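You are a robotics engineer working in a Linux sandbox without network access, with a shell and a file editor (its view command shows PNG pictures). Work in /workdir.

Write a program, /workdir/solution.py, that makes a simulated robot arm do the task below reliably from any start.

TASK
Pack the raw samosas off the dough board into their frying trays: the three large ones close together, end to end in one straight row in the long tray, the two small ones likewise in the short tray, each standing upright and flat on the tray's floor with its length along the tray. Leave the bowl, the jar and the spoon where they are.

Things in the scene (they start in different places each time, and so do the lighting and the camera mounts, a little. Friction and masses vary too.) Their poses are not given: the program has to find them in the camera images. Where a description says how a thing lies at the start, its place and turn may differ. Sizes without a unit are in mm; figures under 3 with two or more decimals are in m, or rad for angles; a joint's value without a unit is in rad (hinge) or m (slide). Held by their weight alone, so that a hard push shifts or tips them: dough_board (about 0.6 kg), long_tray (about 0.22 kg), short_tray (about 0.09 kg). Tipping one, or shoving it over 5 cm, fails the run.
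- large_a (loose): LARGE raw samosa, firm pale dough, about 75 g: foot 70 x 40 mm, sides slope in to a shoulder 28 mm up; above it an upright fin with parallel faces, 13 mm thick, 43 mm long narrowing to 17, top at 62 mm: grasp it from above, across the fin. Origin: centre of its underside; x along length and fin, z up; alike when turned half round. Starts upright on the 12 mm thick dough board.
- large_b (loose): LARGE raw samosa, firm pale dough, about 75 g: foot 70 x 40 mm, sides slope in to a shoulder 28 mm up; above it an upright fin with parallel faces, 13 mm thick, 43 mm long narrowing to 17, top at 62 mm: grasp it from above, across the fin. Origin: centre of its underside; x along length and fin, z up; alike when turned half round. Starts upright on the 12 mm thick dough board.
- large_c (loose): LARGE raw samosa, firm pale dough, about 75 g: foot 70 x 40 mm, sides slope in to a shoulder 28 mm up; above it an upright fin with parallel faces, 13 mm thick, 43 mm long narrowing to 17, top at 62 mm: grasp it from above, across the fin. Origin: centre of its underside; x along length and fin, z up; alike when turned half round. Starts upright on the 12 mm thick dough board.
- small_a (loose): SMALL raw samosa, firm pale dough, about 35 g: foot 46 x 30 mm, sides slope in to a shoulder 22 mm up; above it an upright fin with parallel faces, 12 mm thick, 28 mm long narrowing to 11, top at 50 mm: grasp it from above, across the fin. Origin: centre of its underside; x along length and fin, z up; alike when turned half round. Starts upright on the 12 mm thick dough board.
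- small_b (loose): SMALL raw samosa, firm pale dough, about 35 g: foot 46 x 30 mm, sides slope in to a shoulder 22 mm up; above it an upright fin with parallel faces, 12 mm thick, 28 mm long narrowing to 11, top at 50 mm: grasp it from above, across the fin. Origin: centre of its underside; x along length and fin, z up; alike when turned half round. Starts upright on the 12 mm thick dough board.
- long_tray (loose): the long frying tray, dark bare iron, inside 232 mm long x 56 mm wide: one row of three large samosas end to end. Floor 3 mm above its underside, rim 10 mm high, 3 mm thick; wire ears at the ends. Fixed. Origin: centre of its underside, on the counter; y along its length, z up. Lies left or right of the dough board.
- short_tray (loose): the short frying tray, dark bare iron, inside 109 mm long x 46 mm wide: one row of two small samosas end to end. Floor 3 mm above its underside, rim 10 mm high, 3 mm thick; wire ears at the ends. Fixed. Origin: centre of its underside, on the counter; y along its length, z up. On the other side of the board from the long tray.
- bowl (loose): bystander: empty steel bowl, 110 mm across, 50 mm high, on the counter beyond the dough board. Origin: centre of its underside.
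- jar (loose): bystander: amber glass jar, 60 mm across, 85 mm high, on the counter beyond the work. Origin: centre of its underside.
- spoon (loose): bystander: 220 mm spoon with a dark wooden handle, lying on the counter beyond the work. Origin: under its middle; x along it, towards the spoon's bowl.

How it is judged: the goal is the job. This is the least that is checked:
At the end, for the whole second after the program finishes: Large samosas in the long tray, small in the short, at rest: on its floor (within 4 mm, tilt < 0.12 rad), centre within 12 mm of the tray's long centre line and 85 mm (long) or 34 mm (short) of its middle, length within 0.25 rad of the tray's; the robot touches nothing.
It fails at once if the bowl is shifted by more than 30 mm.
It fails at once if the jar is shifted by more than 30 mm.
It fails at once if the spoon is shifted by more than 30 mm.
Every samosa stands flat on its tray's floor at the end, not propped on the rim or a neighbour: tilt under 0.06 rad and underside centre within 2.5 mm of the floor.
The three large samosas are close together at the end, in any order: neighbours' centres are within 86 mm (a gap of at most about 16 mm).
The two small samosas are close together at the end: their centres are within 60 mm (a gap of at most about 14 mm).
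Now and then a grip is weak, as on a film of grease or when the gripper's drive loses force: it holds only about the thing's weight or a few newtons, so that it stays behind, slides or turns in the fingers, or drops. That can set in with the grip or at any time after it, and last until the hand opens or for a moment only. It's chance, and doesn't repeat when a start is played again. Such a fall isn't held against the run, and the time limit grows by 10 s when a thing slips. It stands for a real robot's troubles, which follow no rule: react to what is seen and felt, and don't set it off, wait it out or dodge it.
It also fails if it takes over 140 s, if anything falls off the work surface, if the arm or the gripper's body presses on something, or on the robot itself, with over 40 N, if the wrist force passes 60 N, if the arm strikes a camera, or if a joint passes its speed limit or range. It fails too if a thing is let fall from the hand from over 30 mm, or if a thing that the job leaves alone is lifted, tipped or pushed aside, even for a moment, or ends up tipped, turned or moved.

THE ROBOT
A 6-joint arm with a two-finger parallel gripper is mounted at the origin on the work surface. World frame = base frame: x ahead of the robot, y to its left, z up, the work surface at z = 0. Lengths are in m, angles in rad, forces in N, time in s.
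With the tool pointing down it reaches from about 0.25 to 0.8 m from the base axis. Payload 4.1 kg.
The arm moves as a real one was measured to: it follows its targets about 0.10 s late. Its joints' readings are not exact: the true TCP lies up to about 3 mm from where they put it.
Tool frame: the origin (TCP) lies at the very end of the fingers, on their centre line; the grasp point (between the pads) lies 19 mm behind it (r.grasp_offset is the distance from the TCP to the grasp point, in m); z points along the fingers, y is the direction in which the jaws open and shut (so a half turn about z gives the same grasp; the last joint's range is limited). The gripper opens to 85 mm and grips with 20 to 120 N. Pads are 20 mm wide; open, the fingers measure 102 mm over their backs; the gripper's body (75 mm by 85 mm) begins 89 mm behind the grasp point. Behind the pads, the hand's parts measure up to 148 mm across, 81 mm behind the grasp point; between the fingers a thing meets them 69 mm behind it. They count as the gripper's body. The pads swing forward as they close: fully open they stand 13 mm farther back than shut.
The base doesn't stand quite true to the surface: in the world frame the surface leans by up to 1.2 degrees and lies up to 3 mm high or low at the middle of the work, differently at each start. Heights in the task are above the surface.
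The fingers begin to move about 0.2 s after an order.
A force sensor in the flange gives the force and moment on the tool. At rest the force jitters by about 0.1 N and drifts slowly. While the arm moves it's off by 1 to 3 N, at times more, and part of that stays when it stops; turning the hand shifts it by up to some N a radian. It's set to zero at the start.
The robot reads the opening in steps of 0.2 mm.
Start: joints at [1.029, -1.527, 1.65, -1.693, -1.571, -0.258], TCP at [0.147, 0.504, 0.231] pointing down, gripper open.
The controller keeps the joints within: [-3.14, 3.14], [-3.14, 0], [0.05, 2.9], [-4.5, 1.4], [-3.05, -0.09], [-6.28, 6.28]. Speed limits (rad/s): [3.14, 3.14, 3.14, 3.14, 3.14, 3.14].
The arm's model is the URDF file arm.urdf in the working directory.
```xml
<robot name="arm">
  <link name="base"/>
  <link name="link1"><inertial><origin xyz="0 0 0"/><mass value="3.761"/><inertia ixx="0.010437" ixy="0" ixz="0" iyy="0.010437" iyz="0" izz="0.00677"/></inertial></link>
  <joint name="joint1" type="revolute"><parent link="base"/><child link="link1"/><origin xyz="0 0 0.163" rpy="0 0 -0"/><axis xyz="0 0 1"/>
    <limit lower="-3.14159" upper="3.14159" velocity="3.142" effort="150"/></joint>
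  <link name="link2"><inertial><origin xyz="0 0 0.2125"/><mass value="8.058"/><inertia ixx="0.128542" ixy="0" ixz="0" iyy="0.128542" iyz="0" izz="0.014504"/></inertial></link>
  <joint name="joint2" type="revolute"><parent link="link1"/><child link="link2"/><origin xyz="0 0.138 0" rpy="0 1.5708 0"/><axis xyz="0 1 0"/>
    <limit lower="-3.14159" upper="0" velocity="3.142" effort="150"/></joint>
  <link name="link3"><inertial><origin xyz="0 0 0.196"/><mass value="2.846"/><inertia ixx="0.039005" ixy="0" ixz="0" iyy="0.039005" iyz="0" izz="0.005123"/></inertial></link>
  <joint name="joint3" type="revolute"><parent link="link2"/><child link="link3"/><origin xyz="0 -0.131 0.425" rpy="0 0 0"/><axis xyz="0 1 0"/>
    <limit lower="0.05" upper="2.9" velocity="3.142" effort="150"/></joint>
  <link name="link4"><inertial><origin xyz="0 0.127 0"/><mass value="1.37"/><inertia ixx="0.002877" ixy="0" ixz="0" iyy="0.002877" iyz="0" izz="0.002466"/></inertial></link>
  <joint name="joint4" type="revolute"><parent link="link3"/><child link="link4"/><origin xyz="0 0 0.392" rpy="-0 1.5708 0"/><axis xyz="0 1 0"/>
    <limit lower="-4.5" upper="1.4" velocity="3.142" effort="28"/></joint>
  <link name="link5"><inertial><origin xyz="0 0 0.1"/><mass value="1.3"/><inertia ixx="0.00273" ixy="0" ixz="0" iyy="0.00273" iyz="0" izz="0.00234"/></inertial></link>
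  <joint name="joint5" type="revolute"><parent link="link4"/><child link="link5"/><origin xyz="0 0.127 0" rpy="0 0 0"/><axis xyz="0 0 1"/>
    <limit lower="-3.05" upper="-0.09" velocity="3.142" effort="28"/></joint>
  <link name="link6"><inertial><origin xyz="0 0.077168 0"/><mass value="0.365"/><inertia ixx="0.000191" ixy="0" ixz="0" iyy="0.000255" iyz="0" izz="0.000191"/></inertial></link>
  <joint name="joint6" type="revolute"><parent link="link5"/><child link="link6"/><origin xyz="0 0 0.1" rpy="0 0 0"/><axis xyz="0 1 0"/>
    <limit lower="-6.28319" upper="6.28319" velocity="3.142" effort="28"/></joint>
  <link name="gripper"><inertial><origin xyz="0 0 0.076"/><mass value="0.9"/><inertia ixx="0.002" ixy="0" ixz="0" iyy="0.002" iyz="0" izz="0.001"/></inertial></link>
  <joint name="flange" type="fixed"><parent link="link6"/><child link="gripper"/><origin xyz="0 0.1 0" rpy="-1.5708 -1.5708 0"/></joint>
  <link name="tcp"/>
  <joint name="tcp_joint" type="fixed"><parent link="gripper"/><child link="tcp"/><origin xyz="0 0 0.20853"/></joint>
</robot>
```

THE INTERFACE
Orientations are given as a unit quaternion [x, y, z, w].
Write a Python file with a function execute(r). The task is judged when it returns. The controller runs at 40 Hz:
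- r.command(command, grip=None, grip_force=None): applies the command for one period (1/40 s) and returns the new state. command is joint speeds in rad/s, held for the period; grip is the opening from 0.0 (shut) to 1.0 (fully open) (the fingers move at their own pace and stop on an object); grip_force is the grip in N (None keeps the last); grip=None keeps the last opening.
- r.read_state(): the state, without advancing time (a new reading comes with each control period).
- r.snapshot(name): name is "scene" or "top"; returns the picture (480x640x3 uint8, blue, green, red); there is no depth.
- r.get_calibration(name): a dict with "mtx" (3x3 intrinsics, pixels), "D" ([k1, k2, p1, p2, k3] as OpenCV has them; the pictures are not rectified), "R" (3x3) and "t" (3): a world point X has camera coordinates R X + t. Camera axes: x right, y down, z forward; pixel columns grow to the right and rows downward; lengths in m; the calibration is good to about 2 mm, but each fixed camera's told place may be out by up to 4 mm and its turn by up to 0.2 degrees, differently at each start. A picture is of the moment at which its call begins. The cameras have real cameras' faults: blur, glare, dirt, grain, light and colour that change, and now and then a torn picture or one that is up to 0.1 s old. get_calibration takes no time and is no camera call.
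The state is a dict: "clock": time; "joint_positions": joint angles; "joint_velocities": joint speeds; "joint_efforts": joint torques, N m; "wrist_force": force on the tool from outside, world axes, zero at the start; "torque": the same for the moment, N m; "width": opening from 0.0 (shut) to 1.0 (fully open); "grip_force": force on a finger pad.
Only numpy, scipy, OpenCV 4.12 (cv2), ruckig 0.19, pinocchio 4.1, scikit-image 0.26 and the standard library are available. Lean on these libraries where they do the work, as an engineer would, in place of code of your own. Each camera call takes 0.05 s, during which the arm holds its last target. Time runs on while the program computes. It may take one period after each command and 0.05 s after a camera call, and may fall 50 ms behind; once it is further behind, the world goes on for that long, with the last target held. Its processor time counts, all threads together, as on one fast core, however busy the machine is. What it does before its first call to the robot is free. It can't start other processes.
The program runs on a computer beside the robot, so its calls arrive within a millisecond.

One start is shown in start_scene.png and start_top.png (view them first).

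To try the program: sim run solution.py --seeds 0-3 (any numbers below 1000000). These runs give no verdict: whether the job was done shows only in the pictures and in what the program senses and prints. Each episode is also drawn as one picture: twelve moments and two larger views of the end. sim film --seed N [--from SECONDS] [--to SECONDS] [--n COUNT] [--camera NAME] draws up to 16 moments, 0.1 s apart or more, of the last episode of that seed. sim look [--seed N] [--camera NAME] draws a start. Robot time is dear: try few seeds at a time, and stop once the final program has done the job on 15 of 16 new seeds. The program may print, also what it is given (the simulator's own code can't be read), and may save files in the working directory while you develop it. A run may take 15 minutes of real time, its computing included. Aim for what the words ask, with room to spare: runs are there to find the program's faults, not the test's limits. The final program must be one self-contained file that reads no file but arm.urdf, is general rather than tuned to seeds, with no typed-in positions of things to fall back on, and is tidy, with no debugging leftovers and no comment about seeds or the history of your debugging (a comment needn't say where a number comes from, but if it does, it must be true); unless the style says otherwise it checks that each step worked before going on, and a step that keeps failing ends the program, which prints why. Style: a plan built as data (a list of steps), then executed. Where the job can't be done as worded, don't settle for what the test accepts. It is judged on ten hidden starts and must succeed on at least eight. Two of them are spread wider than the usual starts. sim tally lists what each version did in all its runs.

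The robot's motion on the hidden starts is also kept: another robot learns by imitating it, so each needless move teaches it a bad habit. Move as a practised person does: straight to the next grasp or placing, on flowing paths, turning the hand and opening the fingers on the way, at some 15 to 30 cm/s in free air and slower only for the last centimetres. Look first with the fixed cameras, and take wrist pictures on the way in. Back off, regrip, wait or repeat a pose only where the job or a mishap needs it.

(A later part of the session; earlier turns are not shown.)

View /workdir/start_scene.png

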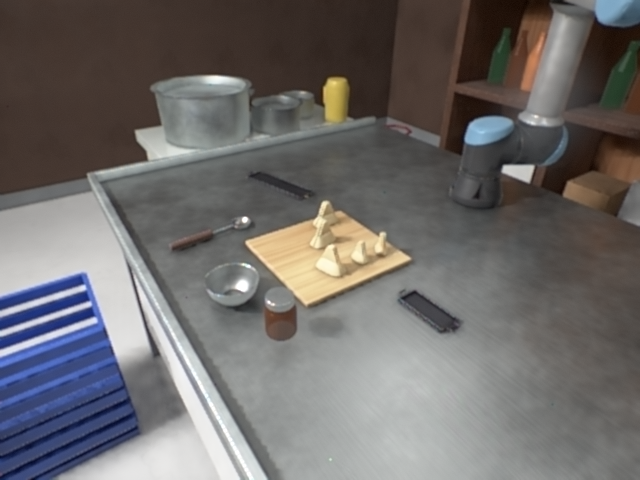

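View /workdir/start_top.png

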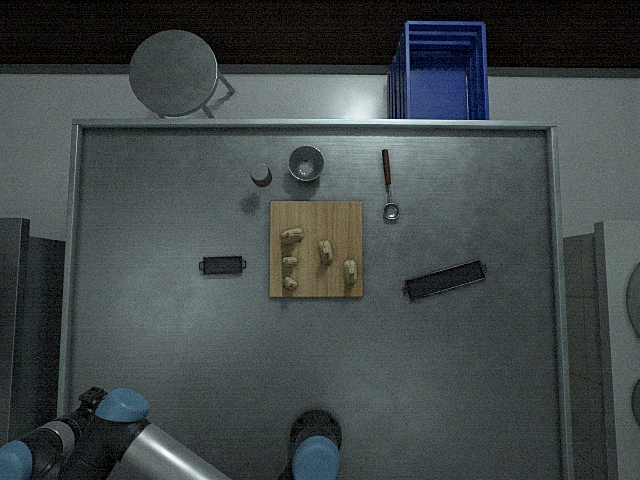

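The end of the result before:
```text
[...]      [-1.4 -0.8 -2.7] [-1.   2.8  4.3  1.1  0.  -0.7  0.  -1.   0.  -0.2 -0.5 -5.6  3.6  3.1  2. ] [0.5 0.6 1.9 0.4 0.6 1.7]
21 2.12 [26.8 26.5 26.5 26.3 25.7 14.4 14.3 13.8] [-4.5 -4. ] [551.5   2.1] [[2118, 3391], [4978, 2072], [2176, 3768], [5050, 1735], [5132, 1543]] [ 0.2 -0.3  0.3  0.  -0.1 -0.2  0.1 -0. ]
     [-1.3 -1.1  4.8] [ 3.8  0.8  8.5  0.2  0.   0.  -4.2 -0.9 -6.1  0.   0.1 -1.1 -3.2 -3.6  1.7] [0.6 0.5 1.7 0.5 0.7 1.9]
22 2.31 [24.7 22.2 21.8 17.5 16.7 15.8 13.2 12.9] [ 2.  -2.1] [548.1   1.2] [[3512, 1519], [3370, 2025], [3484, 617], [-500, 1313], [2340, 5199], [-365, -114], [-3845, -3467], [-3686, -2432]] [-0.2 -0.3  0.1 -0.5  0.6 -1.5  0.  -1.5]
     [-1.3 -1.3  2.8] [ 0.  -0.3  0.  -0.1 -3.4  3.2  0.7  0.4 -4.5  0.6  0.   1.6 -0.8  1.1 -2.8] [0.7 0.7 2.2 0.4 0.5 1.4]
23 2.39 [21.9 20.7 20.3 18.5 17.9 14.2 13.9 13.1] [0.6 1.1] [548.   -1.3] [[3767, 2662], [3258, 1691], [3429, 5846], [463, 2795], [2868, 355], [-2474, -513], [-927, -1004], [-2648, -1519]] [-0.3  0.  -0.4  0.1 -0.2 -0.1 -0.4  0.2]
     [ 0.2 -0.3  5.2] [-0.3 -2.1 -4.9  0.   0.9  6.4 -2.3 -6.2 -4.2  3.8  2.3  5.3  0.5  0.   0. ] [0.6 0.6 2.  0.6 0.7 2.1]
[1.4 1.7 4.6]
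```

```bash
cd /workdir; python - <<'E'
s=open('dev/vision.py').read()
head='''"""Packs five samosas from the dough board into their two frying trays.

Both fixed cameras are read by fitting drawn models of the things to their pictures. The job is then
planned as a list of steps. Each samosa is set down by touch and looked at where it stands, which also
teaches the program the small offset between the cameras and the arm. After a mishap it looks again
and plans afresh.
"""
import itertools
from collections import Counter
from dataclasses import dataclass, field

import cv2
import numpy as np
import pinocchio as pin
import ruckig
from scipy.optimize import least_squares, linear_sum_assignment

'''
s=head+s[s.index('cv2.setNumThreads'):s.index('# ---------------------------------------------------------------- samosas')]
s=s.replace("import os\nSH=float(os.environ.get('SH',.1))**2\n","")
s=s.replace('''        self.shape = Shape((sole, hem), (hem, outline(self.fin_length, fin + MM, self.shoulder, 5 * MM)),
                           (outline(self.fin_length, fin, self.shoulder), outline(self.fin_tip - 2 * trim, fin, self.top)))''','''        neck, tip = outline(self.fin_length, fin, self.shoulder), outline(self.fin_tip - 2 * trim, fin, self.top)
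        self.shape = Shape((sole, hem), (hem, outline(self.fin_length, fin + MM, self.shoulder, 5 * MM)), (neck, tip))
        self.lying_roll = np.pi / 2 + np.arctan2(self.width - self.fin_thickness, 2 * (self.top - 5 * MM))''')
s=s.replace("def __init__(self, canvas, picture, mask, draw, backdrop=()):\n        self.mask, self.draw = mask, draw","def __init__(self, canvas, picture, mask, draw, trust=1.0):\n        self.mask, self.draw, self.trust = mask, draw, trust").replace(" + [b[mask] for b in backdrop])",")")
s=s.replace("root = np.sqrt(self.weights)","root = np.sqrt(self.trust * self.weights)")
s+='''# ---------------------------------------------------------------- samosas

@dataclass(eq=False)
class Samosa:
    kind: Kind
    pose: np.ndarray  # x, y, yaw, z, roll, pitch of the centre of its underside
    slot: int = None  # its place in its tray's row, once it stands there

    @property
    def position(self):
        return self.pose[[0, 1, 3]]

    @property
    def rotation(self):
        (cr, cp), (sr, sp) = np.cos(self.pose[4:]), np.sin(self.pose[4:])
        return turn(self.pose[2]) @ [[cp, sp * sr, sp * cr], [0, cr, -sr], [-sp, cp * sr, cp * cr]]

    @property
    def tilt(self):
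        return np.arccos(np.clip(self.rotation[2, 2], -1, 1))

    @property
    def points(self):
        return self.kind.shape.points @ self.rotation.T + self.position

    @property
    def middle(self):
        return self.position + self.rotation[:, 2] * self.kind.top / 3

    def shade(self, canvas):
        return canvas.shade(self.kind.shape, self.rotation, self.position + SIGHT_LIFT * UP)


@dataclass
class View:
    """The top and the scene camera's pictures (either may be None), and hulls of the robot in them."""
    pictures: list
    robot: list = field(default_factory=list)

    def only(self, index):
        return View([p if i == index else None for i, p in enumerate(self.pictures)], self.robot)


POSE_STEPS = np.array([1.2 * MM, 1.2 * MM, 0.06, 1.2 * MM, 0.06, 0.06])
SIGHT_LIFT = 1.2 * MM  # the fitted model sits this much higher in the pictures than the samosa does


def over(front, back):
    return front + (1 - front[..., :1]) * back


class Workspace:
    """What the cameras have told of the counter, the board, the trays and the samosas."""

    def __init__(self, told, view):
        pictures = view.pictures
        self.board = fit_board(told[0], pictures[0], spot_board(told[0], pictures[0]))
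        boards = [self.board, fit_board(told[1], pictures[1], self.board, free=3)]
        spotted = spot_trays(told[0], pictures[0], self.board)
        pixels = []
        for camera, picture, board in zip(told, pictures, boards):
            shift = np.r_[(board - self.board)[:2], 0.0]
            ends = [tray_ends(kind, fit_tray(camera, picture, kind, spotted[kind] + shift)) for kind in KINDS]
            pixels.append(camera.project(np.vstack(ends + [board_corners(board)])))
        heights = [TRAY_RIM / 2] * 4 + [BOARD_THICKNESS] * 4
        self._align(told, pixels, heights, [0.4] * 8)

        self.slant = None
        self.samosas = self._find_samosas(view)
        for i, camera in enumerate(self.cameras):
            seen = [self.refine(view.only(i), s, self.others(s), rounds=4)[0].middle for s in self.samosas]
            pixels[i] = np.vstack([pixels[i], camera.project(np.array(seen))])
        heights += [BOARD_THICKNESS + s.kind.top / 3 for s in self.samosas]
        points = self._align(told, pixels, heights, [0.4] * 4 + [1.5] * 4 + [0.4] * len(self.samosas))
        for samosa, point in zip(self.samosas, points[8:]):
            samosa.pose[[0, 1, 3]] = *point[:2], self.level(point) + BOARD_THICKNESS
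        for samosa in self.samosas:
            samosa.pose = self.refine(view, samosa, self.others(samosa), rounds=3)[0].pose
        self.start = view, [Samosa(s.kind, s.pose.copy()) for s in self.samosas]

    def _align(self, told, pixels, heights, doubts):
        self.cameras, self.plane, points = align(told, pixels, np.array(heights), np.array(doubts))
        self.board[:2] = points[4:8, :2].mean(0)
        self.trays = {}
        for kind, (a, b) in zip(KINDS, points[:4, :2].reshape(2, 2, 2)):
            away = (b - a) * np.sign((b - a) @ (a - self.board[:2]))  # a tray's own x axis points away from the board
            self.trays[kind] = np.r_[(a + b) / 2, np.arctan2(away[1], away[0])]
        return points

    def others(self, samosa):
        return [s for s in self.samosas if s is not samosa]

    def level(self, points):
        """Height of the counter."""
        return np.asarray(points)[..., :2] @ self.plane[:2] + self.plane[2]

    def on_counter(self, points):
        return points + self.level(points)[..., None] * UP

    def ground(self, points):
        """Height of the counter, the board or a tray's floor, whichever is under the points."""
        height = np.where(within(points, self.board, self.board[3:]), BOARD_THICKNESS, 0.0)
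        for kind, x in self.trays.items():
            height = np.where(within(points, x, (kind.tray_length, kind.tray_width)), TRAY_FLOOR, height)
        return height + self.level(points)

    def resting(self, kind, xy, yaw, lying=False):
        """A samosa on the ground with its middle over xy, upright or on its side."""
        samosa = Samosa(kind, np.array([0, 0, yaw, 0, kind.lying_roll * lying, 0], float))
        samosa.pose[:2] = xy[:2] - samosa.middle[:2]
        samosa.pose[3] = self.ground(xy) - samosa.points[:, 2].min()
        return samosa

    # ------------------------------------------------------------ fitting a samosa

    def shadows(self, samosas, slant):
        """Hulls of the shadows, for light that moves by `slant` in x and y per unit of height."""
        hulls = []
        for samosa in samosas:
            points = samosa.points
            fall = points[:, 2:] - points[:, 2].min()
            hulls += [(points + fall * [*slant, -1])[piece] for piece in samosa.kind.shape.pieces]
        return hulls

    def _patches(self, view, region, others, model):
        """One patch for each camera that can see the samosas in `region`.
        model(x) is the samosa to be fitted, or none if x is None; `others` stay as they are."""
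        near = [s for s in others if np.linalg.norm(s.middle - region[0].middle) < 0.2]
        board = board_corners(self.board)
        fixtures = [board, np.vstack([board, board - BOARD_THICKNESS * UP])]
        fixtures += [tray_hull(kind, x) for kind, x in self.trays.items()]
        patches = []
        for camera, picture, trust in zip(self.cameras, view.pictures, (1.0, 0.5)):
            if picture is None:
                continue
            canvas = Canvas(camera, np.vstack([s.points for s in region]), 7)
            cover = sum(s.shade(canvas)[..., 0] for s in region)
            mask = grown(cover, 4) & ~grown(canvas.cover(*view.robot), 1)
            if (cover[mask] > 0.5).sum() < 40:
                continue
            front = back = np.zeros((*mask.shape, 4), np.float32)
            for other in sorted(near, key=lambda s: -np.linalg.norm(camera.centre - s.middle)):
                if np.linalg.norm(camera.centre - other.middle) < np.linalg.norm(camera.centre - region[0].middle):
                    front = over(other.shade(canvas), front)
                else:
                    back = over(other.shade(canvas), back)
            ground = [c for c in (canvas.cover(self.on_counter(f)) for f in fixtures) if np.ptp(c[mask]) > 0]
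            if self.slant is not None:
                ground.append(blur(canvas.cover(*self.shadows(near + region[:1], self.slant)), 1.0))

            def draw(x, canvas=canvas, front=front, back=back, ground=ground):
                dough = over(front, back if x is None else over(model(x).shade(canvas), back))
                return np.dstack([dough] + [layer * (1 - dough[..., 0]) for layer in ground])

            patches.append(Patch(canvas, picture, mask, draw, trust))
        return patches

    def refine(self, view, samosa, others, free=3, rounds=6):
        """Fits the first `free` parts of a samosa's pose; gives the fitted samosa and their covariance."""
        def model(x):
            return Samosa(samosa.kind, np.r_[x, samosa.pose[free:]])

        patches = self._patches(view, [samosa], others, model)
        if not patches:
            return model(samosa.pose[:free]), np.eye(free)
        x, covariance = fit(patches, samosa.pose[:free], POSE_STEPS[:free], rounds)
        return model(x), covariance

    def evidence(self, view, options, others):
        """How much better each option explains the pictures than nothing there would."""
        patches = self._patches(view, options, others, lambda samosa: samosa)
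        nothing = sum(patch.misfit(None) for patch in patches)
        return np.array([nothing - sum(patch.misfit(option) for patch in patches) for option in options])

    # ------------------------------------------------------------ searching for samosas

    def _candidates(self, images, area, postures, count):
        """Template matching in both cameras over an area (x, y, yaw, length, width). A posture is
        (kind, lying). Gives the best sites, each with its score and the best samosa of each posture."""
        axes = [np.arange(-size / 2, size / 2, 4 * MM) for size in area[3:]]
        grid = placed(np.stack(np.meshgrid(*axes, [0.0]), -1)[:, :, 0], area)
        grid[..., 2] = self.ground(grid)
        centre = np.r_[area[:2], self.ground(area)]
        yaws = [np.arange(16 if lying else 8) * np.pi / 8 for _, lying in postures]
        scores = [np.zeros((len(y), *grid.shape[:2])) for y in yaws]
        for camera, image in zip(self.cameras, images):
            window = Canvas(camera, grid.reshape(-1, 3), 40)
            image = blur(window.crop(image), 0.7)
            image -= image.mean((0, 1))
            products = (image[..., :, None] * image[..., None, :]).reshape(*image.shape[:2], 9)
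            for (kind, lying), turns, score in zip(postures, yaws, scores):
                models = [self.resting(kind, centre, yaw, lying) for yaw in turns]
                canvas = Canvas(camera, np.vstack([model.points for model in models]), 3)
                templates = [blur(model.shade(canvas), 0.9) for model in models]
                around = grown(np.max(templates, 0)[..., 0], 2)
                where = camera.project(grid) - window.corner - (camera.project(centre) - canvas.corner)
                where = where.astype(np.float32)

                def correlate(layers, values):
                    kernel = np.zeros(around.shape, np.float32)
                    kernel[around] = values
                    return cv2.remap(cv2.filter2D(layers, -1, kernel, anchor=(0, 0)), where, None, cv2.INTER_LINEAR)

                mean, square = (correlate(layers, 1 / around.sum()) for layers in (image, products))
                spread = square.reshape(*mean.shape, 3) - mean[..., :, None] * mean[..., None, :]
                spread += 0.003 ** 2 * np.eye(3) + 0.1 ** 2  # grain, and shadows, which dim all colours alike
                inverse = np.linalg.inv(around.sum() * spread)
                for j, template in enumerate(templates):
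                    basis = np.linalg.qr(template[around] - template[around].mean(0))[0]
                    match = np.stack([correlate(image, column) for column in basis.T], -2)
                    score[j] += (match @ inverse * match).sum((-1, -2))
        best, sites = np.concatenate(scores).max(0), []
        while len(sites) < count and best.max() > 0:
            distance = np.linalg.norm(grid - grid[np.unravel_index(np.argmax(best), best.shape)], axis=2)
            near, options = distance < 14 * MM, []
            for (kind, lying), turns, score in zip(postures, yaws, scores):
                j, i = np.unravel_index(np.argmax(score[:, near]), (len(turns), near.sum()))
                options.append(self.resting(kind, grid[near][i], turns[j], lying))
            sites.append((best.max(), options))
            best[distance < 40 * MM] = 0
        return sites

    def _find_slant(self, picture, samosas):
        """The slant of the light whose shadows best match the dark parts of the board."""
        canvas = Canvas(self.cameras[0], board_corners(self.board), 0)
        bare = ~grown(canvas.cover(*(s.points for s in samosas)), 1)
        bare &= ~grown(1 - canvas.cover(self.on_counter(board_corners(self.board))), 2)
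        grey = canvas.crop(picture).mean(2)
        dark = np.log(cv2.medianBlur(grey.astype(np.uint8), 31) + 5.0) - np.log(grey + 5.0)

        def score(slant):
            cover = canvas.cover(*self.shadows(samosas, slant))[bare]
            return cover @ dark[bare] / np.sqrt(cover.sum() + 20)

        slant = max((1.1 * heading(a) for a in np.arange(12) * np.pi / 6), key=score)
        for step in (0.3, 0.2, 0.1):
            slant = max([slant] + [slant + step * heading(a) for a in np.arange(6) * np.pi / 3], key=score)
        return slant

    def _find_samosas(self, view):
        """The five samosas standing on the board."""
        columns = [k for k, kind in enumerate(KINDS) for _ in range(kind.count)]
        area = self.board - [0, 0, 0, 24 * MM, 24 * MM]
        found = self._candidates([np.log(p + 10) for p in view.pictures], area, [(k, False) for k in KINDS], 8)
        if len(found) < len(columns):
            raise Failure("too few samosas are seen on the board")
        sites = [options for score, options in found if score > 0.75 * found[len(columns) - 1][0]]
        chosen = {i: sites[i][1] for i in range(len(columns))}
        self.slant = self._find_slant(view.pictures[0], list(chosen.values()))
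        for _ in range(2):
            gains = []
            for i, options in enumerate(sites):
                others = [s for j, s in chosen.items() if j != i]
                options[:] = [self.refine(view, option, others, rounds=2)[0] for option in options]
                gains.append(self.evidence(view, options, others))
                if i in chosen:
                    chosen[i] = options[np.argmax(gains[-1])]
            rows, picks = linear_sum_assignment(np.array(gains)[:, columns], maximize=True)
            chosen = {i: sites[i][columns[j]] for i, j in zip(rows, picks)}
            self.slant = self._find_slant(view.pictures[0], list(chosen.values()))
        if min(gains[i][columns[j]] for i, j in zip(rows, picks)) <= 0:
            raise Failure("not all five samosas can be made out on the board")
        return list(chosen.values())

    def _changes(self, view):
        """For each camera, the log ratio of its picture to the first one with the samosas painted out."""
        first, samosas = self.start
        images = []
        for camera, before, now in zip(self.cameras, first.pictures, view.pictures):
            canvas = Canvas(camera, self.board[None, :3] * [1, 1, 0], 640)
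            holes = grown(canvas.cover(*(s.points for s in samosas), *self.shadows(samosas, self.slant)), 3)
            bare = cv2.inpaint(before.astype(np.uint8), holes.astype(np.uint8), 3, cv2.INPAINT_TELEA)
            change = np.log(now + 10) - np.log(np.where(holes[..., None], bare, before) + 10)
            change -= np.median(change[::4, ::4], (0, 1))
            change[grown(canvas.cover(*view.robot), 2)] = 0
            images.append(change)
        return images

    def search(self, view, kind, xy, others, reach):
        """The best guess at a samosa that came to rest within `reach` of xy, and the evidence for it."""
        area = np.array([*xy[:2], 0.0, 2 * reach, 2 * reach])
        best = None, -np.inf
        for _, options in self._candidates(self._changes(view), area, [(kind, False), (kind, True)], 6):
            options = [o for o in options if all(np.linalg.norm(o.middle - s.middle) > 22 * MM for s in others)]
            options = [self.refine(view, option, others, rounds=4)[0] for option in options]
            if options:
                gains = self.evidence(view, options, others)
                if gains.max() > best[1]:
                    best = options[np.argmax(gains)], gains.max()
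        return best

    # ------------------------------------------------------------ what is in the way

    def skyline(self, points, samosas):
        """The height that anything passing over the points has to clear."""
        margin = 8 * MM
        base = self.level(points)
        height = base + BOARD_THICKNESS
        board = board_corners(self.board)
        beyond = points[..., 0] > board[:, 0].max() - 3 * margin
        beyond &= ~within(points, self.board, self.board[3:] - margin)
        height = np.where(beyond, base + BYSTANDER_HEIGHT, height)
        for samosa in samosas:
            kind, top = samosa.kind, samosa.points[:, 2].max()
            if samosa.tilt > 0.1:
                inside = np.linalg.norm(points[..., :2] - samosa.middle[:2], axis=-1) < 0.7 * kind.length + margin
                height = np.maximum(height, np.where(inside, top, -np.inf))
                continue
            foot, tip = np.array([kind.length, kind.width]) / 2, np.array([kind.fin_tip, kind.fin_thickness]) / 2
            depth = ((foot + margin - np.abs(local(points, samosa.pose))) / (foot - tip)).min(-1)
            height = np.maximum(height, top - kind.top * (1 - np.minimum(depth, 1)))
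        return height

    # ------------------------------------------------------------ the rows in the trays

    def row(self, kind, without=None):
        return {s.slot: s for s in self.samosas if s.kind is kind and s.slot is not None and s is not without}

    def slot_position(self, kind, slot, without=None):
        """Where along its tray a slot's samosa belongs, if the room left between the tray's ends and the
        samosas already there is shared out evenly, and the gap that it then has to its neighbours."""
        row = {k: local(s.pose, self.trays[kind])[0] for k, s in self.row(kind, without).items()}
        wall = (kind.tray_length + kind.length) / 2 - END_ALLOWANCE
        row.update({-1: -wall, kind.count: wall})
        below, above = max(k for k in row if k < slot), min(k for k in row if k > slot)
        pitch = (row[above] - row[below]) / (above - below)
        return row[below] + (slot - below) * pitch, pitch - kind.length

    def rim_room(self, samosa):
        """The least room between a samosa's foot and the rim of its tray; negative if it is not inside."""
        kind = samosa.kind
        foot = local(samosa.points[kind.shape.pieces[0]], self.trays[kind])
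        return (np.array([kind.tray_length, kind.tray_width]) / 2 - np.abs(foot)).min() - 0.75 * MM
'''
s=s.replace('''

# ---------------------------------------------------------------- shapes''','''BYSTANDER_HEIGHT = 85 * MM  # the jar, the tallest of the things beyond the board
END_ALLOWANCE = 1.5 * MM  # more room is left to a tray's ends than between the samosas


class Failure(Exception):
    """The job cannot go on."""


class Mishap(Exception):
    """A step went wrong in a way that calls for a new look and a new plan."""


# ---------------------------------------------------------------- shapes''',1)
open('dev/part1.py','w').write(s)
E
cat > dev/part2.py <<'E'


# ---------------------------------------------------------------- the arm

DT = 1 / 40
STROKE = 85 * MM
OPENING = 40 * MM  # leaves room on both sides of a fin, and keeps the fingers clear of the next samosa
GRIP_FORCE = 25.0
TOUCH_SPEED, TOUCH_FORCE, BUMP_FORCE = 0.025, 3.0, 12.0
TRAVEL, TURNING, CLIMB = (0.28, 1.0, 7.0), (1.8, 6.0, 40.0), (0.2, 1.2, 10.0)  # speed, acceleration, jerk
DOWN = np.diag([1.0, -1.0, -1.0])  # the tool pointing down, its x axis ahead


def profile(distance, limits, end_speed=0.0):
    """Jerk-limited progress over a distance, one value for each control period."""
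    if distance < 1e-4:
        return np.array([distance])
    request, trajectory = ruckig.InputParameter(1), ruckig.Trajectory(1)
    request.target_position, request.target_velocity = [distance], [end_speed]
    request.max_velocity, request.max_acceleration, request.max_jerk = ([limit] for limit in limits)
    ruckig.Ruckig(1).calculate(request, trajectory)
    times = np.linspace(0, trajectory.duration, int(np.ceil(trajectory.duration / DT)) + 1)
    return np.array([trajectory.at_time(t)[0][0] for t in times])


def arc(start, goal, underside, skyline, clearance, end_speed=0.0):
    """Tool poses that rise from the start, cross in a straight line and sink to the goal. The three
    motions overlap as far as they can while `underside` (points in the tool's frame) clears the skyline."""
    shift, twist = goal.translation - start.translation, pin.log3(goal.rotation @ start.rotation.T)
    length, angle = np.linalg.norm(shift[:2]) + 1e-6, np.linalg.norm(twist) + 1e-6
    limits = np.minimum(np.array(TRAVEL) / length, np.array(TURNING) / angle)
    share = profile(1.0, np.minimum(limits, (10, 100, 1000)))
    turns = np.array([pin.exp3(twist * s) @ start.rotation for s in share])
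    spots = start.translation + share[:, None] * shift
    points = np.einsum("tij,pj->tpi", turns, underside)
    needed = (skyline(spots[:, None] + points) - points[..., 2]).max(1) + clearance
    z0, z1, swept = start.translation[2], goal.translation[2], length + 0.035 * angle
    steepness = 25  # of the funnels by which the path leaves and enters between things that stand close
    needed = np.minimum(needed, np.minimum(z0 + steepness * swept * share, z1 + steepness * swept * (1 - share)))
    top = max(needed.max() + 3 * MM, z0, z1 + 10 * MM * (end_speed > 0))
    rise, fall = z0 + profile(top - z0, CLIMB), top - profile(top - z1, CLIMB, end_speed)
    ticks = np.arange(len(share))
    lead = max(0, (np.searchsorted(rise, needed - 0.5 * MM) - ticks).max())
    sink = max(0, (lead + ticks - np.searchsorted(-fall, 0.5 * MM - needed, side="right") + 1).max(),
               lead + len(share) - len(fall))
    while True:
        t = np.arange(max(len(rise), lead + len(share), sink + len(fall)))
        across = np.clip(t - lead, 0, len(share) - 1)
        z = rise[np.minimum(t, len(rise) - 1)] + fall[np.clip(t - sink, 0, len(fall) - 1)] - top
        if sink >= len(rise) or ((z > needed[across] - MM).all() and sink + len(fall) >= len(rise)):
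            return [pin.SE3(turns[i], np.r_[spots[i, :2], height]) for i, height in zip(across, z)][1:]
        sink += 1


def block(x, y, z0, z1):
    return np.vstack([outline(2 * x, 2 * y, z0), outline(2 * x, 2 * y, z1)])


class Arm:
    def __init__(self, r):
        self.r = r
        self.model = pin.buildModelFromUrdf("arm.urdf")
        self.data, self.tcp = self.model.createData(), self.model.getFrameId("tcp")
        self.state = r.read_state()
        self.target = np.array(self.state["joint_positions"])
        self.grip, self.force = 1.0, GRIP_FORCE

    def pose_at(self, q):
        pin.framesForwardKinematics(self.model, self.data, q)
        return self.data.oMf[self.tcp].copy()

    @property
    def commanded(self):
        return self.pose_at(self.target)

    @property
    def measured(self):
        return self.pose_at(np.array(self.state["joint_positions"]))

    @property
    def width(self):
        return self.state["width"] * STROKE

    def joints_for(self, path):
        """Joint angles along a path of tool poses that starts where the arm is; None if it cannot be followed."""
        q, joints = self.target, []
        for pose in path:
            for _ in range(8):
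                now = self.pose_at(q)
                error = np.r_[pose.translation - now.translation, pin.log3(pose.rotation @ now.rotation.T)]
                if np.abs(error).max() < 2e-5:
                    break
                J = pin.computeFrameJacobian(self.model, self.data, q, self.tcp, pin.LOCAL_WORLD_ALIGNED)
                q = q + np.linalg.solve(J.T @ J + 1e-6 * np.eye(6), J.T @ error)
            else:
                return None
            joints.append(q)
        joints = np.array([self.target] + joints)
        inside = (joints > self.model.lowerPositionLimit + 0.05) & (joints < self.model.upperPositionLimit - 0.05)
        slow = np.abs(np.diff(joints, axis=0)) < 0.85 * self.model.velocityLimit * DT
        return joints[1:] if inside.all() and slow.all() else None

    def tick(self, q=None):
        """One control period: moves the target to q, or holds it."""
        q = self.target if q is None else q
        self.state = self.r.command((q - self.target) / DT, grip=self.grip, grip_force=self.force)
        self.target = q

    def set_opening(self, width):
        self.grip = width / STROKE

    def brake(self, joints, periods=8):
        """Comes to rest along the joint path that was being followed."""
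        path = np.vstack([self.target, joints])
        for progress in np.cumsum(np.linspace(1, 0, periods + 1)[1:]):
            self.tick(np.array([np.interp(progress, np.arange(len(path)), column) for column in path.T]))

    def yield_to_contact(self):
        """Takes the target back to where the arm is, so that it does not press on."""
        here = np.array(self.state["joint_positions"])
        for q in np.linspace(self.target, here, 2 + int(np.abs(here - self.target).max() / (2.0 * DT)))[1:]:
            self.tick(q)

    def hulls(self, q=None):
        """Convex hulls that enclose the robot, for telling what it hides from the cameras."""
        tool = self.pose_at(np.array(self.state["joint_positions"]) if q is None else q)
        half = self.width / 2
        hand = [block(13 * MM, half + 11 * MM, 3 * MM, -45 * MM),
                np.vstack([block(16 * MM, half + 16 * MM, -36 * MM, -38 * MM), block(22 * MM, 70 * MM, -80 * MM, -115 * MM)]),
                np.vstack([outline(88 * MM, 92 * MM, z, 40 * MM) for z in (-105 * MM, -0.22)])]
        hulls = [points @ tool.rotation.T + tool.translation for points in hand]
        ball = np.array([p for p in itertools.product((-1, 0, 1), repeat=3) if any(p)], float)
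        ball /= np.linalg.norm(ball, axis=1, keepdims=True)
        frames = self.data.oMi
        links = [(2, (0, 0, 0), (0, 0, 0.425), 0.085), (3, (0, 0, 0), (0, 0, 0.392), 0.065),
                 (4, (0, -0.02, 0), (0, 0.127, 0), 0.06), (5, (0, 0, -0.03), (0, 0, 0.1), 0.06),
                 (6, (0, -0.03, 0), (0, 0.08, 0), 0.056)]
        for joint, *ends, radius in links:
            hulls.append(np.vstack([frames[joint].act(np.array(end, float)) + radius * ball for end in ends]))
        return hulls


class HandEye:
    """Kalman filter for the offset, linear in x and y, from where the joints put the tool to where
    the cameras would see it."""

    def __init__(self, centre):
        self.centre = np.array(centre)
        self.terms, self.covariance = np.zeros(6), np.diag([3 * MM] * 2 + [0.004] * 4) ** 2

    def basis(self, point):
        return np.hstack([np.eye(2), np.kron(point[:2] - self.centre, np.eye(2))])

    def offset(self, point):
        return np.r_[self.basis(point) @ self.terms, 0.0]

    def update(self, basis, seen, noise):
        surprise, spread = seen - basis @ self.terms, basis @ self.covariance @ basis.T + noise
        if surprise @ np.linalg.solve(spread, surprise) < 16:  # anything further off has slipped in the fingers
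            gain = self.covariance @ basis.T @ np.linalg.inv(spread)
            self.terms = self.terms + gain @ surprise
            self.covariance = self.covariance - gain @ basis @ self.covariance


# ---------------------------------------------------------------- the job

GRASP_ABOVE_SHOULDER = 6 * MM
CARRY_CLEARANCE, HAND_CLEARANCE = 22 * MM, 14 * MM
ATTEMPTS = 5


@dataclass
class Step:
    action: str  # a method of Job
    samosa: Samosa = None
    slot: int = None


@dataclass
class Grasp:
    """The fingers centre a fin between them; along it, it sits off centre by `along - basis @ terms`."""
    along: float
    basis: np.ndarray
    height: float  # of the TCP over the samosa's underside
    width: float


class Job:
    def __init__(self, r):
        self.r, self.arm = r, Arm(r)
        cameras = [Camera(**{key: r.get_calibration(name)[key] for key in ("mtx", "D", "R", "t")})
                   for name in ("top", "scene")]
        self.space = Workspace(cameras, self.look(4))
        self.hand_eye = HandEye(self.space.board[:2])
        self.floor_error = {}  # by kind: how much higher than expected the tray's floor was felt
        self.grasp = None
        self.astray = None  # a samosa whose place is not known

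    # ------------------------------------------------------------ planning

    def plan(self):
        """The steps that remain. The rows are filled from their far ends, so that nothing is carried over them."""
        space, steps = self.space, []
        for kind in KINDS:
            tray = space.trays[kind]
            waiting = [s for s in space.samosas if s.kind is kind and s.slot is None]
            slots = [k for k in reversed(range(kind.count)) if k not in space.row(kind)]
            room = np.array([kind.tray_length, kind.tray_width]) + kind.length
            for samosa in [s for s in waiting if within(s.middle, tray, room)]:
                along = local(samosa.middle, tray)[0]
                slot = min(slots, key=lambda k: abs(space.slot_position(kind, k)[0] - along))
                steps += [Step("pick", samosa), Step("place", samosa, slot)]
                waiting.remove(samosa)
                slots.remove(slot)
            gone = [step.samosa for step in steps]
            order = min(itertools.permutations(waiting), key=lambda order: self.order_cost(order, gone))
            for samosa, slot in zip(order, slots):
                steps += [Step("pick", samosa), Step("place", samosa, slot)]
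        return steps + [Step("inspect")] if steps else []

    def order_cost(self, order, gone):
        """Prefers orders that need no lifting over other samosas, and that begin with a small turn:
        until the hand-eye offset is known, a turn makes an error of it."""
        space, cost = self.space, 0.0
        for i, samosa in enumerate(order):
            tray = space.trays[samosa.kind]
            way = np.linspace(samosa.pose[:2], tray[:2], 30)
            left = [s for s in space.samosas if s.slot is None and s not in (*gone, *order[:i + 1])]
            cost += any(np.linalg.norm(way - s.pose[:2], axis=1).min() < 55 * MM for s in left)
            cost += abs(half_turns(samosa.pose[2] - tray[2])) * (2.0, 0.5, 0.0)[i] / (1 + len(gone))
        return cost

    def run(self):
        steps, attempts = self.plan(), Counter()
        while steps:
            step = steps.pop(0)
            attempts[step.action, step.samosa] += 1
            if attempts[step.action, step.samosa] > (ATTEMPTS if step.samosa else 3 * ATTEMPTS):
                raise Failure(f"the step '{step.action}' keeps failing")
            try:
                getattr(self, step.action)(step)
            except Mishap as mishap:
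                print(f"{self.arm.state['clock']:.1f} s: {mishap}")
                steps = [Step("inspect")]
                continue
            if step.action == "inspect":
                steps = self.plan()

    # ------------------------------------------------------------ looking and moving

    def look(self, frames=1):
        """Pictures from both cameras; the median of several drops grain and torn frames."""
        shots = np.array([[self.r.snapshot(name) for name in ("top", "scene")] for _ in range(frames)])
        self.arm.state = self.r.read_state()
        if frames > 2:
            pictures = (shots.sum(0, dtype=np.float32) - shots.min(0) - shots.max(0)) / (frames - 2)
        else:
            pictures = shots.mean(0, dtype=np.float32)
        return View(list(pictures), self.arm.hulls())

    def hand_pose(self, position, yaw):
        """The tool pointing down with its jaws across `yaw`, by the smaller turn that the wrist allows."""
        now = self.arm.commanded
        current = np.arctan2(now.rotation[1, 0], now.rotation[0, 0])
        change = half_turns(yaw - current)
        if abs(self.arm.target[5] - change) > 4.5:
            change -= np.pi * np.sign(change)
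        return pin.SE3(turn(current + change) @ DOWN, np.array(position, float))

    def route(self, goal, held=None, end_speed=0.0):
        """Tool poses to the goal over whatever is in the way."""
        space, spread = self.space, max(self.arm.grip * STROKE, OPENING) / 2 + 10 * MM
        underside = np.array(list(itertools.product((-11 * MM, 11 * MM), np.linspace(-spread, spread, 7), [0.0])))
        if held:
            foot = outline(held.kind.length, held.kind.width, self.grasp.height, 0.35 * held.kind.width)
            underside = np.vstack([foot, (foot + np.roll(foot, 1, 0)) / 2, foot * [0.4, 0.4, 1]])
        return arc(self.arm.commanded, goal, underside, lambda points: space.skyline(points, space.others(held)),
                   CARRY_CLEARANCE if held else HAND_CLEARANCE, end_speed)

    def follow(self, path, held=None, feel=0, shut_at=None):
        """Follows a path, minding the grip on a held samosa and the force on the tool. In its last `feel`
        periods a light touch from below ends it. Tells whether it was ended by a contact."""
        arm, joints = self.arm, self.arm.joints_for(path)
        if joints is None:
            raise Failure(f"the arm cannot reach {path[-1].translation.round(3)}")
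        forces = [arm.state["wrist_force"]]
        for i, q in enumerate(joints):
            left = len(joints) - i
            if left == shut_at:
                arm.set_opening(0.0)
            arm.tick(q)
            forces.append(arm.state["wrist_force"])
            if held and arm.width < self.grasp.width - 5 * MM:
                held.pose[:2], self.astray = arm.measured.translation[:2], held
                arm.brake(joints[i + 1:])
                raise Mishap(f"a {held.kind.name} samosa slipped out of the fingers")
            change = forces[-1] - np.median(forces[-12:-2] or forces[:1], 0)
            if i > 10 and (np.linalg.norm(change) > BUMP_FORCE or (left <= feel and change[2] > TOUCH_FORCE)):
                arm.yield_to_contact()
                return True
        return False

    def open_hand(self, width=OPENING):
        arm, before = self.arm, self.arm.width
        arm.set_opening(width)
        self.wait_for(lambda: arm.width > min(before + 8 * MM, width - 3 * MM), "the fingers do not open")

    def wait_for(self, done, complaint):
        for _ in range(int(3 / DT)):
            if done():
                return
            self.arm.tick()
        raise Failure(complaint)

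    def close_hand(self):
        """Shuts the fingers and waits until they have stopped."""
        arm, widths = self.arm, []
        arm.set_opening(0.0)

        def stopped():
            widths.append(arm.width)
            moved = arm.state["grip_force"] > 5 or widths[-1] < OPENING / 2 or len(widths) > 40
            return moved and len(widths) > 2 and widths[-3] - widths[-1] < 0.3 * MM

        self.wait_for(stopped, "the fingers do not stop")

    # ------------------------------------------------------------ the steps

    def pick(self, step):
        samosa, arm, kind = step.samosa, self.arm, step.samosa.kind
        height = kind.shoulder + GRASP_ABOVE_SHOULDER
        fin = samosa.position + samosa.rotation[:, 2] * (height + 10 * MM) - 10 * MM * UP
        goal = self.hand_pose(fin - self.hand_eye.offset(fin), samosa.pose[2])
        arm.set_opening(OPENING)
        if self.follow(self.route(goal), shut_at=2):
            self.open_hand()
            raise Mishap(f"the fingers struck something on the way to a {kind.name} samosa")
        self.close_hand()
        if abs(arm.width - kind.fin_thickness) > 4 * MM:
            width = arm.width
            self.open_hand()
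            raise Mishap(f"the fingers closed to {width / MM:.0f} mm, not on a {kind.name} samosa's fin")
        tool = arm.measured
        along = tool.rotation[:2, 0]
        self.grasp = Grasp(along @ (fin - tool.translation)[:2], along @ self.hand_eye.basis(fin), height, arm.width)

    def place(self, step):
        samosa, arm, space, kind = step.samosa, self.arm, self.space, step.samosa.kind
        grasp, tray = self.grasp, space.trays[kind]
        spot = placed(np.array([space.slot_position(kind, step.slot)[0], 0.0, 0.0]), tray)
        floor = space.level(spot) + TRAY_FLOOR
        expected = floor + grasp.height + self.floor_error.get(kind, 0.0)
        goal = self.hand_pose([*spot[:2], expected + 13 * MM], tray[2])
        off_centre = grasp.along - grasp.basis @ self.hand_eye.terms
        goal.translation = goal.translation - self.hand_eye.offset(spot) - off_centre * goal.rotation[:, 0]
        feel = [pin.SE3(goal.rotation, goal.translation - depth * UP)
                for depth in np.arange(0, 25 * MM, TOUCH_SPEED * DT)[1:]]
        touched = self.follow(self.route(goal, samosa, TOUCH_SPEED) + feel, samosa, len(feel))
        tool = arm.measured
        along = tool.rotation[:2, 0]
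        guess = tool.translation[:2] + self.hand_eye.offset(spot)[:2] + off_centre * along
        samosa.pose = np.array([*guess, np.arctan2(along[1], along[0]), floor, 0.0, 0.0])
        early = tool.translation[2] - expected
        if early > 45 * MM:
            raise Failure(f"something struck a {kind.name} samosa that was being carried")
        arm.set_opening(OPENING)
        arm.tick()
        seen, covariance = space.refine(self.look(), samosa, space.others(samosa))
        self.open_hand()
        self.grasp = None

        noise = covariance[:2, :2] + (0.8 * MM) ** 2 * np.eye(2) + (1.0 * MM) ** 2 * np.outer(along, along)
        self.hand_eye.update(self.hand_eye.basis(spot) - np.outer(along, grasp.basis),
                             seen.pose[:2] - tool.translation[:2] - grasp.along * along, noise)
        doubt = (2.5 * MM) ** 2 * np.eye(2)
        samosa.pose[:2] += doubt @ np.linalg.solve(doubt + covariance[:2, :2], seen.pose[:2] - guess)
        room = space.rim_room(samosa)
        if not touched or early > 9 * MM or room < -MM or (early > 4 * MM and room < 2.5 * MM):
            raise Mishap(f"a {kind.name} samosa may not have come down on the tray's floor")
        if early < 4 * MM:
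            self.floor_error[kind] = self.floor_error.get(kind, 0.0) + early
        samosa.slot = step.slot

    def stand_clear(self, samosas):
        """Lifts the hand to the nearest place from which it does not hide the samosas from the top camera."""
        arm, camera = self.arm, self.space.cameras[0]
        now = arm.commanded
        marks = np.vstack([s.middle + block(40 * MM, 40 * MM, 0, 0)[:4] for s in samosas])
        canvas = Canvas(camera, marks, 4)
        u, v = np.clip(camera.project(marks) - canvas.corner, 0, canvas.size - 1).astype(int).T
        options = []
        for back, side in itertools.product((0.06, 0.12, 0.18, 0.24), (0.0, -0.08, 0.08, -0.16, 0.16)):
            position = np.r_[now.translation[:2] + [-back, side], max(now.translation[2], 0.14)]
            if position[0] > 0.15 and 0.32 < np.linalg.norm(position[:2]) < 0.72:
                goal = pin.SE3(now.rotation, position)
                joints = arm.joints_for([pin.SE3.Interpolate(now, goal, s) for s in np.linspace(0, 1, 20)])
                if joints is not None:
                    hidden = canvas.cover(*arm.hulls(joints[-1]))[v, u].sum()
                    options.append((0.1 * hidden + np.hypot(back, side), len(options), goal))
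        if options and self.follow(self.route(min(options)[2])):
            raise Failure("the hand struck something while standing clear")

    def inspect(self, step):
        """Finds every samosa again and decides which of them stand as they should."""
        space = self.space
        self.arm.set_opening(OPENING)
        tool = self.arm.commanded.translation
        self.stand_clear([s for s in space.samosas if np.linalg.norm(s.pose[:2] - tool[:2]) < 0.1] or space.samosas)
        for _ in range(4):
            self.arm.tick()
        view = self.look(3)
        for samosa in space.samosas:
            seen, cov = space.refine(view, samosa, space.others(samosa))
            print("INSPECT", samosa.kind.name, samosa.slot, (local(seen.pose, space.trays[samosa.kind]) / MM).round(1),
                  (local(samosa.pose, space.trays[samosa.kind]) / MM).round(1), round(half_turns(seen.pose[2] - space.trays[samosa.kind][2]), 2),
                  (np.sqrt(cov.diagonal()[:2]) / MM).round(1), space.evidence(view, [seen], space.others(samosa)).round())
        raise Failure("dev")


def execute(r):
    try:
        Job(r).run()
    except Failure as failure:
        print(f"Stopped: {failure}.")
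E
cat > dev/tail.py <<'E'


_execute = execute
def execute(r):
    import pickle, time, traceback
    log = {'states': [], 'shots': [], 'ev': []}
    class P:
        grasp_offset = r.grasp_offset
        def command(s, c, grip=None, grip_force=None):
            st = r.command(c, grip=grip, grip_force=grip_force); log['states'].append((np.array(c), grip, st)); return st
        def snapshot(s, n):
            st = r.read_state(); im = r.snapshot(n); log['shots'].append((n, st, im)); return im
        def read_state(s): return r.read_state()
        def get_calibration(s, n): return r.get_calibration(n)
    log['cal'] = {n: r.get_calibration(n) for n in ('top', 'scene')}
    import copy
    def wrap(name):
        f = getattr(Job, name)
        def g(self, step):
            t0 = r.read_state()['clock']; n0 = len(log['shots'])
            try: return f(self, step)
            finally:
                log['ev'].append((name, t0, r.read_state()['clock'], n0, len(log['shots']), self.space.samosas.index(step.samosa) if step.samosa else None, [(s.pose.copy(), s.slot) for s in self.space.samosas], self.hand_eye.terms.copy(), dict((k.name, v) for k, v in self.floor_error.items())))
                if name == 'place':
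                    s = step.samosa
                    print('  place %s t=%.1f pos' % (s.kind.name, r.read_state()['clock']), (local(s.pose, self.space.trays[s.kind]) / MM).round(1), 'e', (self.hand_eye.terms[:2] / MM).round(1), 'floor', round(self.floor_error.get(s.kind, 9) / MM, 1))
        setattr(Job, name, g)
    for n in ('pick', 'place', 'inspect', 'right'):
        if hasattr(Job, n): wrap(n)
    try: _execute(P())
    except Exception: traceback.print_exc(); print(traceback.format_exc())
    key = '%.5f' % log['cal']['top']['t'][0]
    print('end %.1f' % r.read_state()['clock'], 'log', key)
    pickle.dump(log, open('data/run_%s.pkl' % key, 'wb'))
E
cat > dev/build.sh <<'E'
cd /workdir; cat dev/part1.py dev/part2.py > solution.py; cat solution.py dev/tail.py > dev/logged.py
E
sh dev/build.sh; sim run dev/logged.py --seeds 0-1
```

```text
seed 0: ran (32.98 s, 2.16 s of it while the program computed)
  peaks (forces smoothed over 0.04 s; joint_speed as a share of its limit): {'wrist_N': 18.28, 'joint_speed': 0.67}
  printed:
      place large t=9.0 pos [73.8 -1.3] e [-1.4  0.1] floor 0.9
      place large t=14.0 pos [-0.5  0.6] e [-1.3  0.2] floor 0.4
      place large t=19.1 pos [-74.7  -0.2] e [-1.5  0. ] floor 0.4
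      place small t=24.6 pos [24.6  1.5] e [-2.1 -0.9] floor -0.4
      place small t=30.0 pos [-25.6   0.2] e [-2.2 -0.9] floor -0.1
    INSPECT large 0 [-74.9  -1.2] [-74.7  -0.2] -0.01 [0.2 0.3] [3763.]
    INSPECT large 2 [74.6 -2.7] [73.8 -1.3] -0.0 [0.2 0.3] [3269.]
    INSPECT small 1 [24.4  0.8] [24.6  1.5] -0.02 [0.3 0.3] [4367.]
    INSPECT large 1 [ 0.1 -1. ] [-0.5  0.6] -0.01 [0.2 0.3] [3289.]
    INSPECT small 0 [-26.2  -0.8] [-25.6   0.2] -0.02 [0.3 0.3] [4459.]
    Stopped: dev.
    end 31.6 log -0.01378
seed 1: ran (34.77 s, 2.34 s of it while the program computed)
  peaks (forces smoothed over 0.04 s; joint_speed as a share of its limit): {'wrist_N': 13.0, 'joint_speed': 0.51}
  printed:
      place large t=8.9 pos [76.  -3.3] e [-2.3 -0.5] floor 2.1
      place large t=14.4 pos [1.5 0.7] e [-1.9 -0.8] floor 1.9
      place large t=19.2 pos [-74.2  -1.1] e [-2.1  0.1] floor 2.2
      place small t=25.0 pos [25.3 -0.2] e [-2.2  0. ] floor -2.2
      place small t=31.6 pos [-27.2  -1.8] e [-1.6 -0.4] floor -2.2
    INSPECT large 2 [74.1 -1.7] [76.  -3.3] -0.01 [0.3 0.4] [3261.]
    INSPECT large 1 [-0.6  1.7] [1.5 0.7] -0.02 [0.4 0.6] [3273.]
    INSPECT large 0 [-80.3   1.7] [-74.2  -1.1] -0.03 [0.3 0.4] [3436.]
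    INSPECT small 1 [25.5 -0.9] [25.3 -0.2] 0.04 [0.3 0.3] [4277.]
    INSPECT small 0 [-28.6  -0.5] [-27.2  -1.8] 0.05 [0.3 0.3] [4050.]
    Stopped: dev.
    end 33.5 log 0.00708
seed 0 drawn, picture: /workdir/pics/film_26_0.png
seed 1 drawn, picture: /workdir/pics/film_26_1.png
2 run
```

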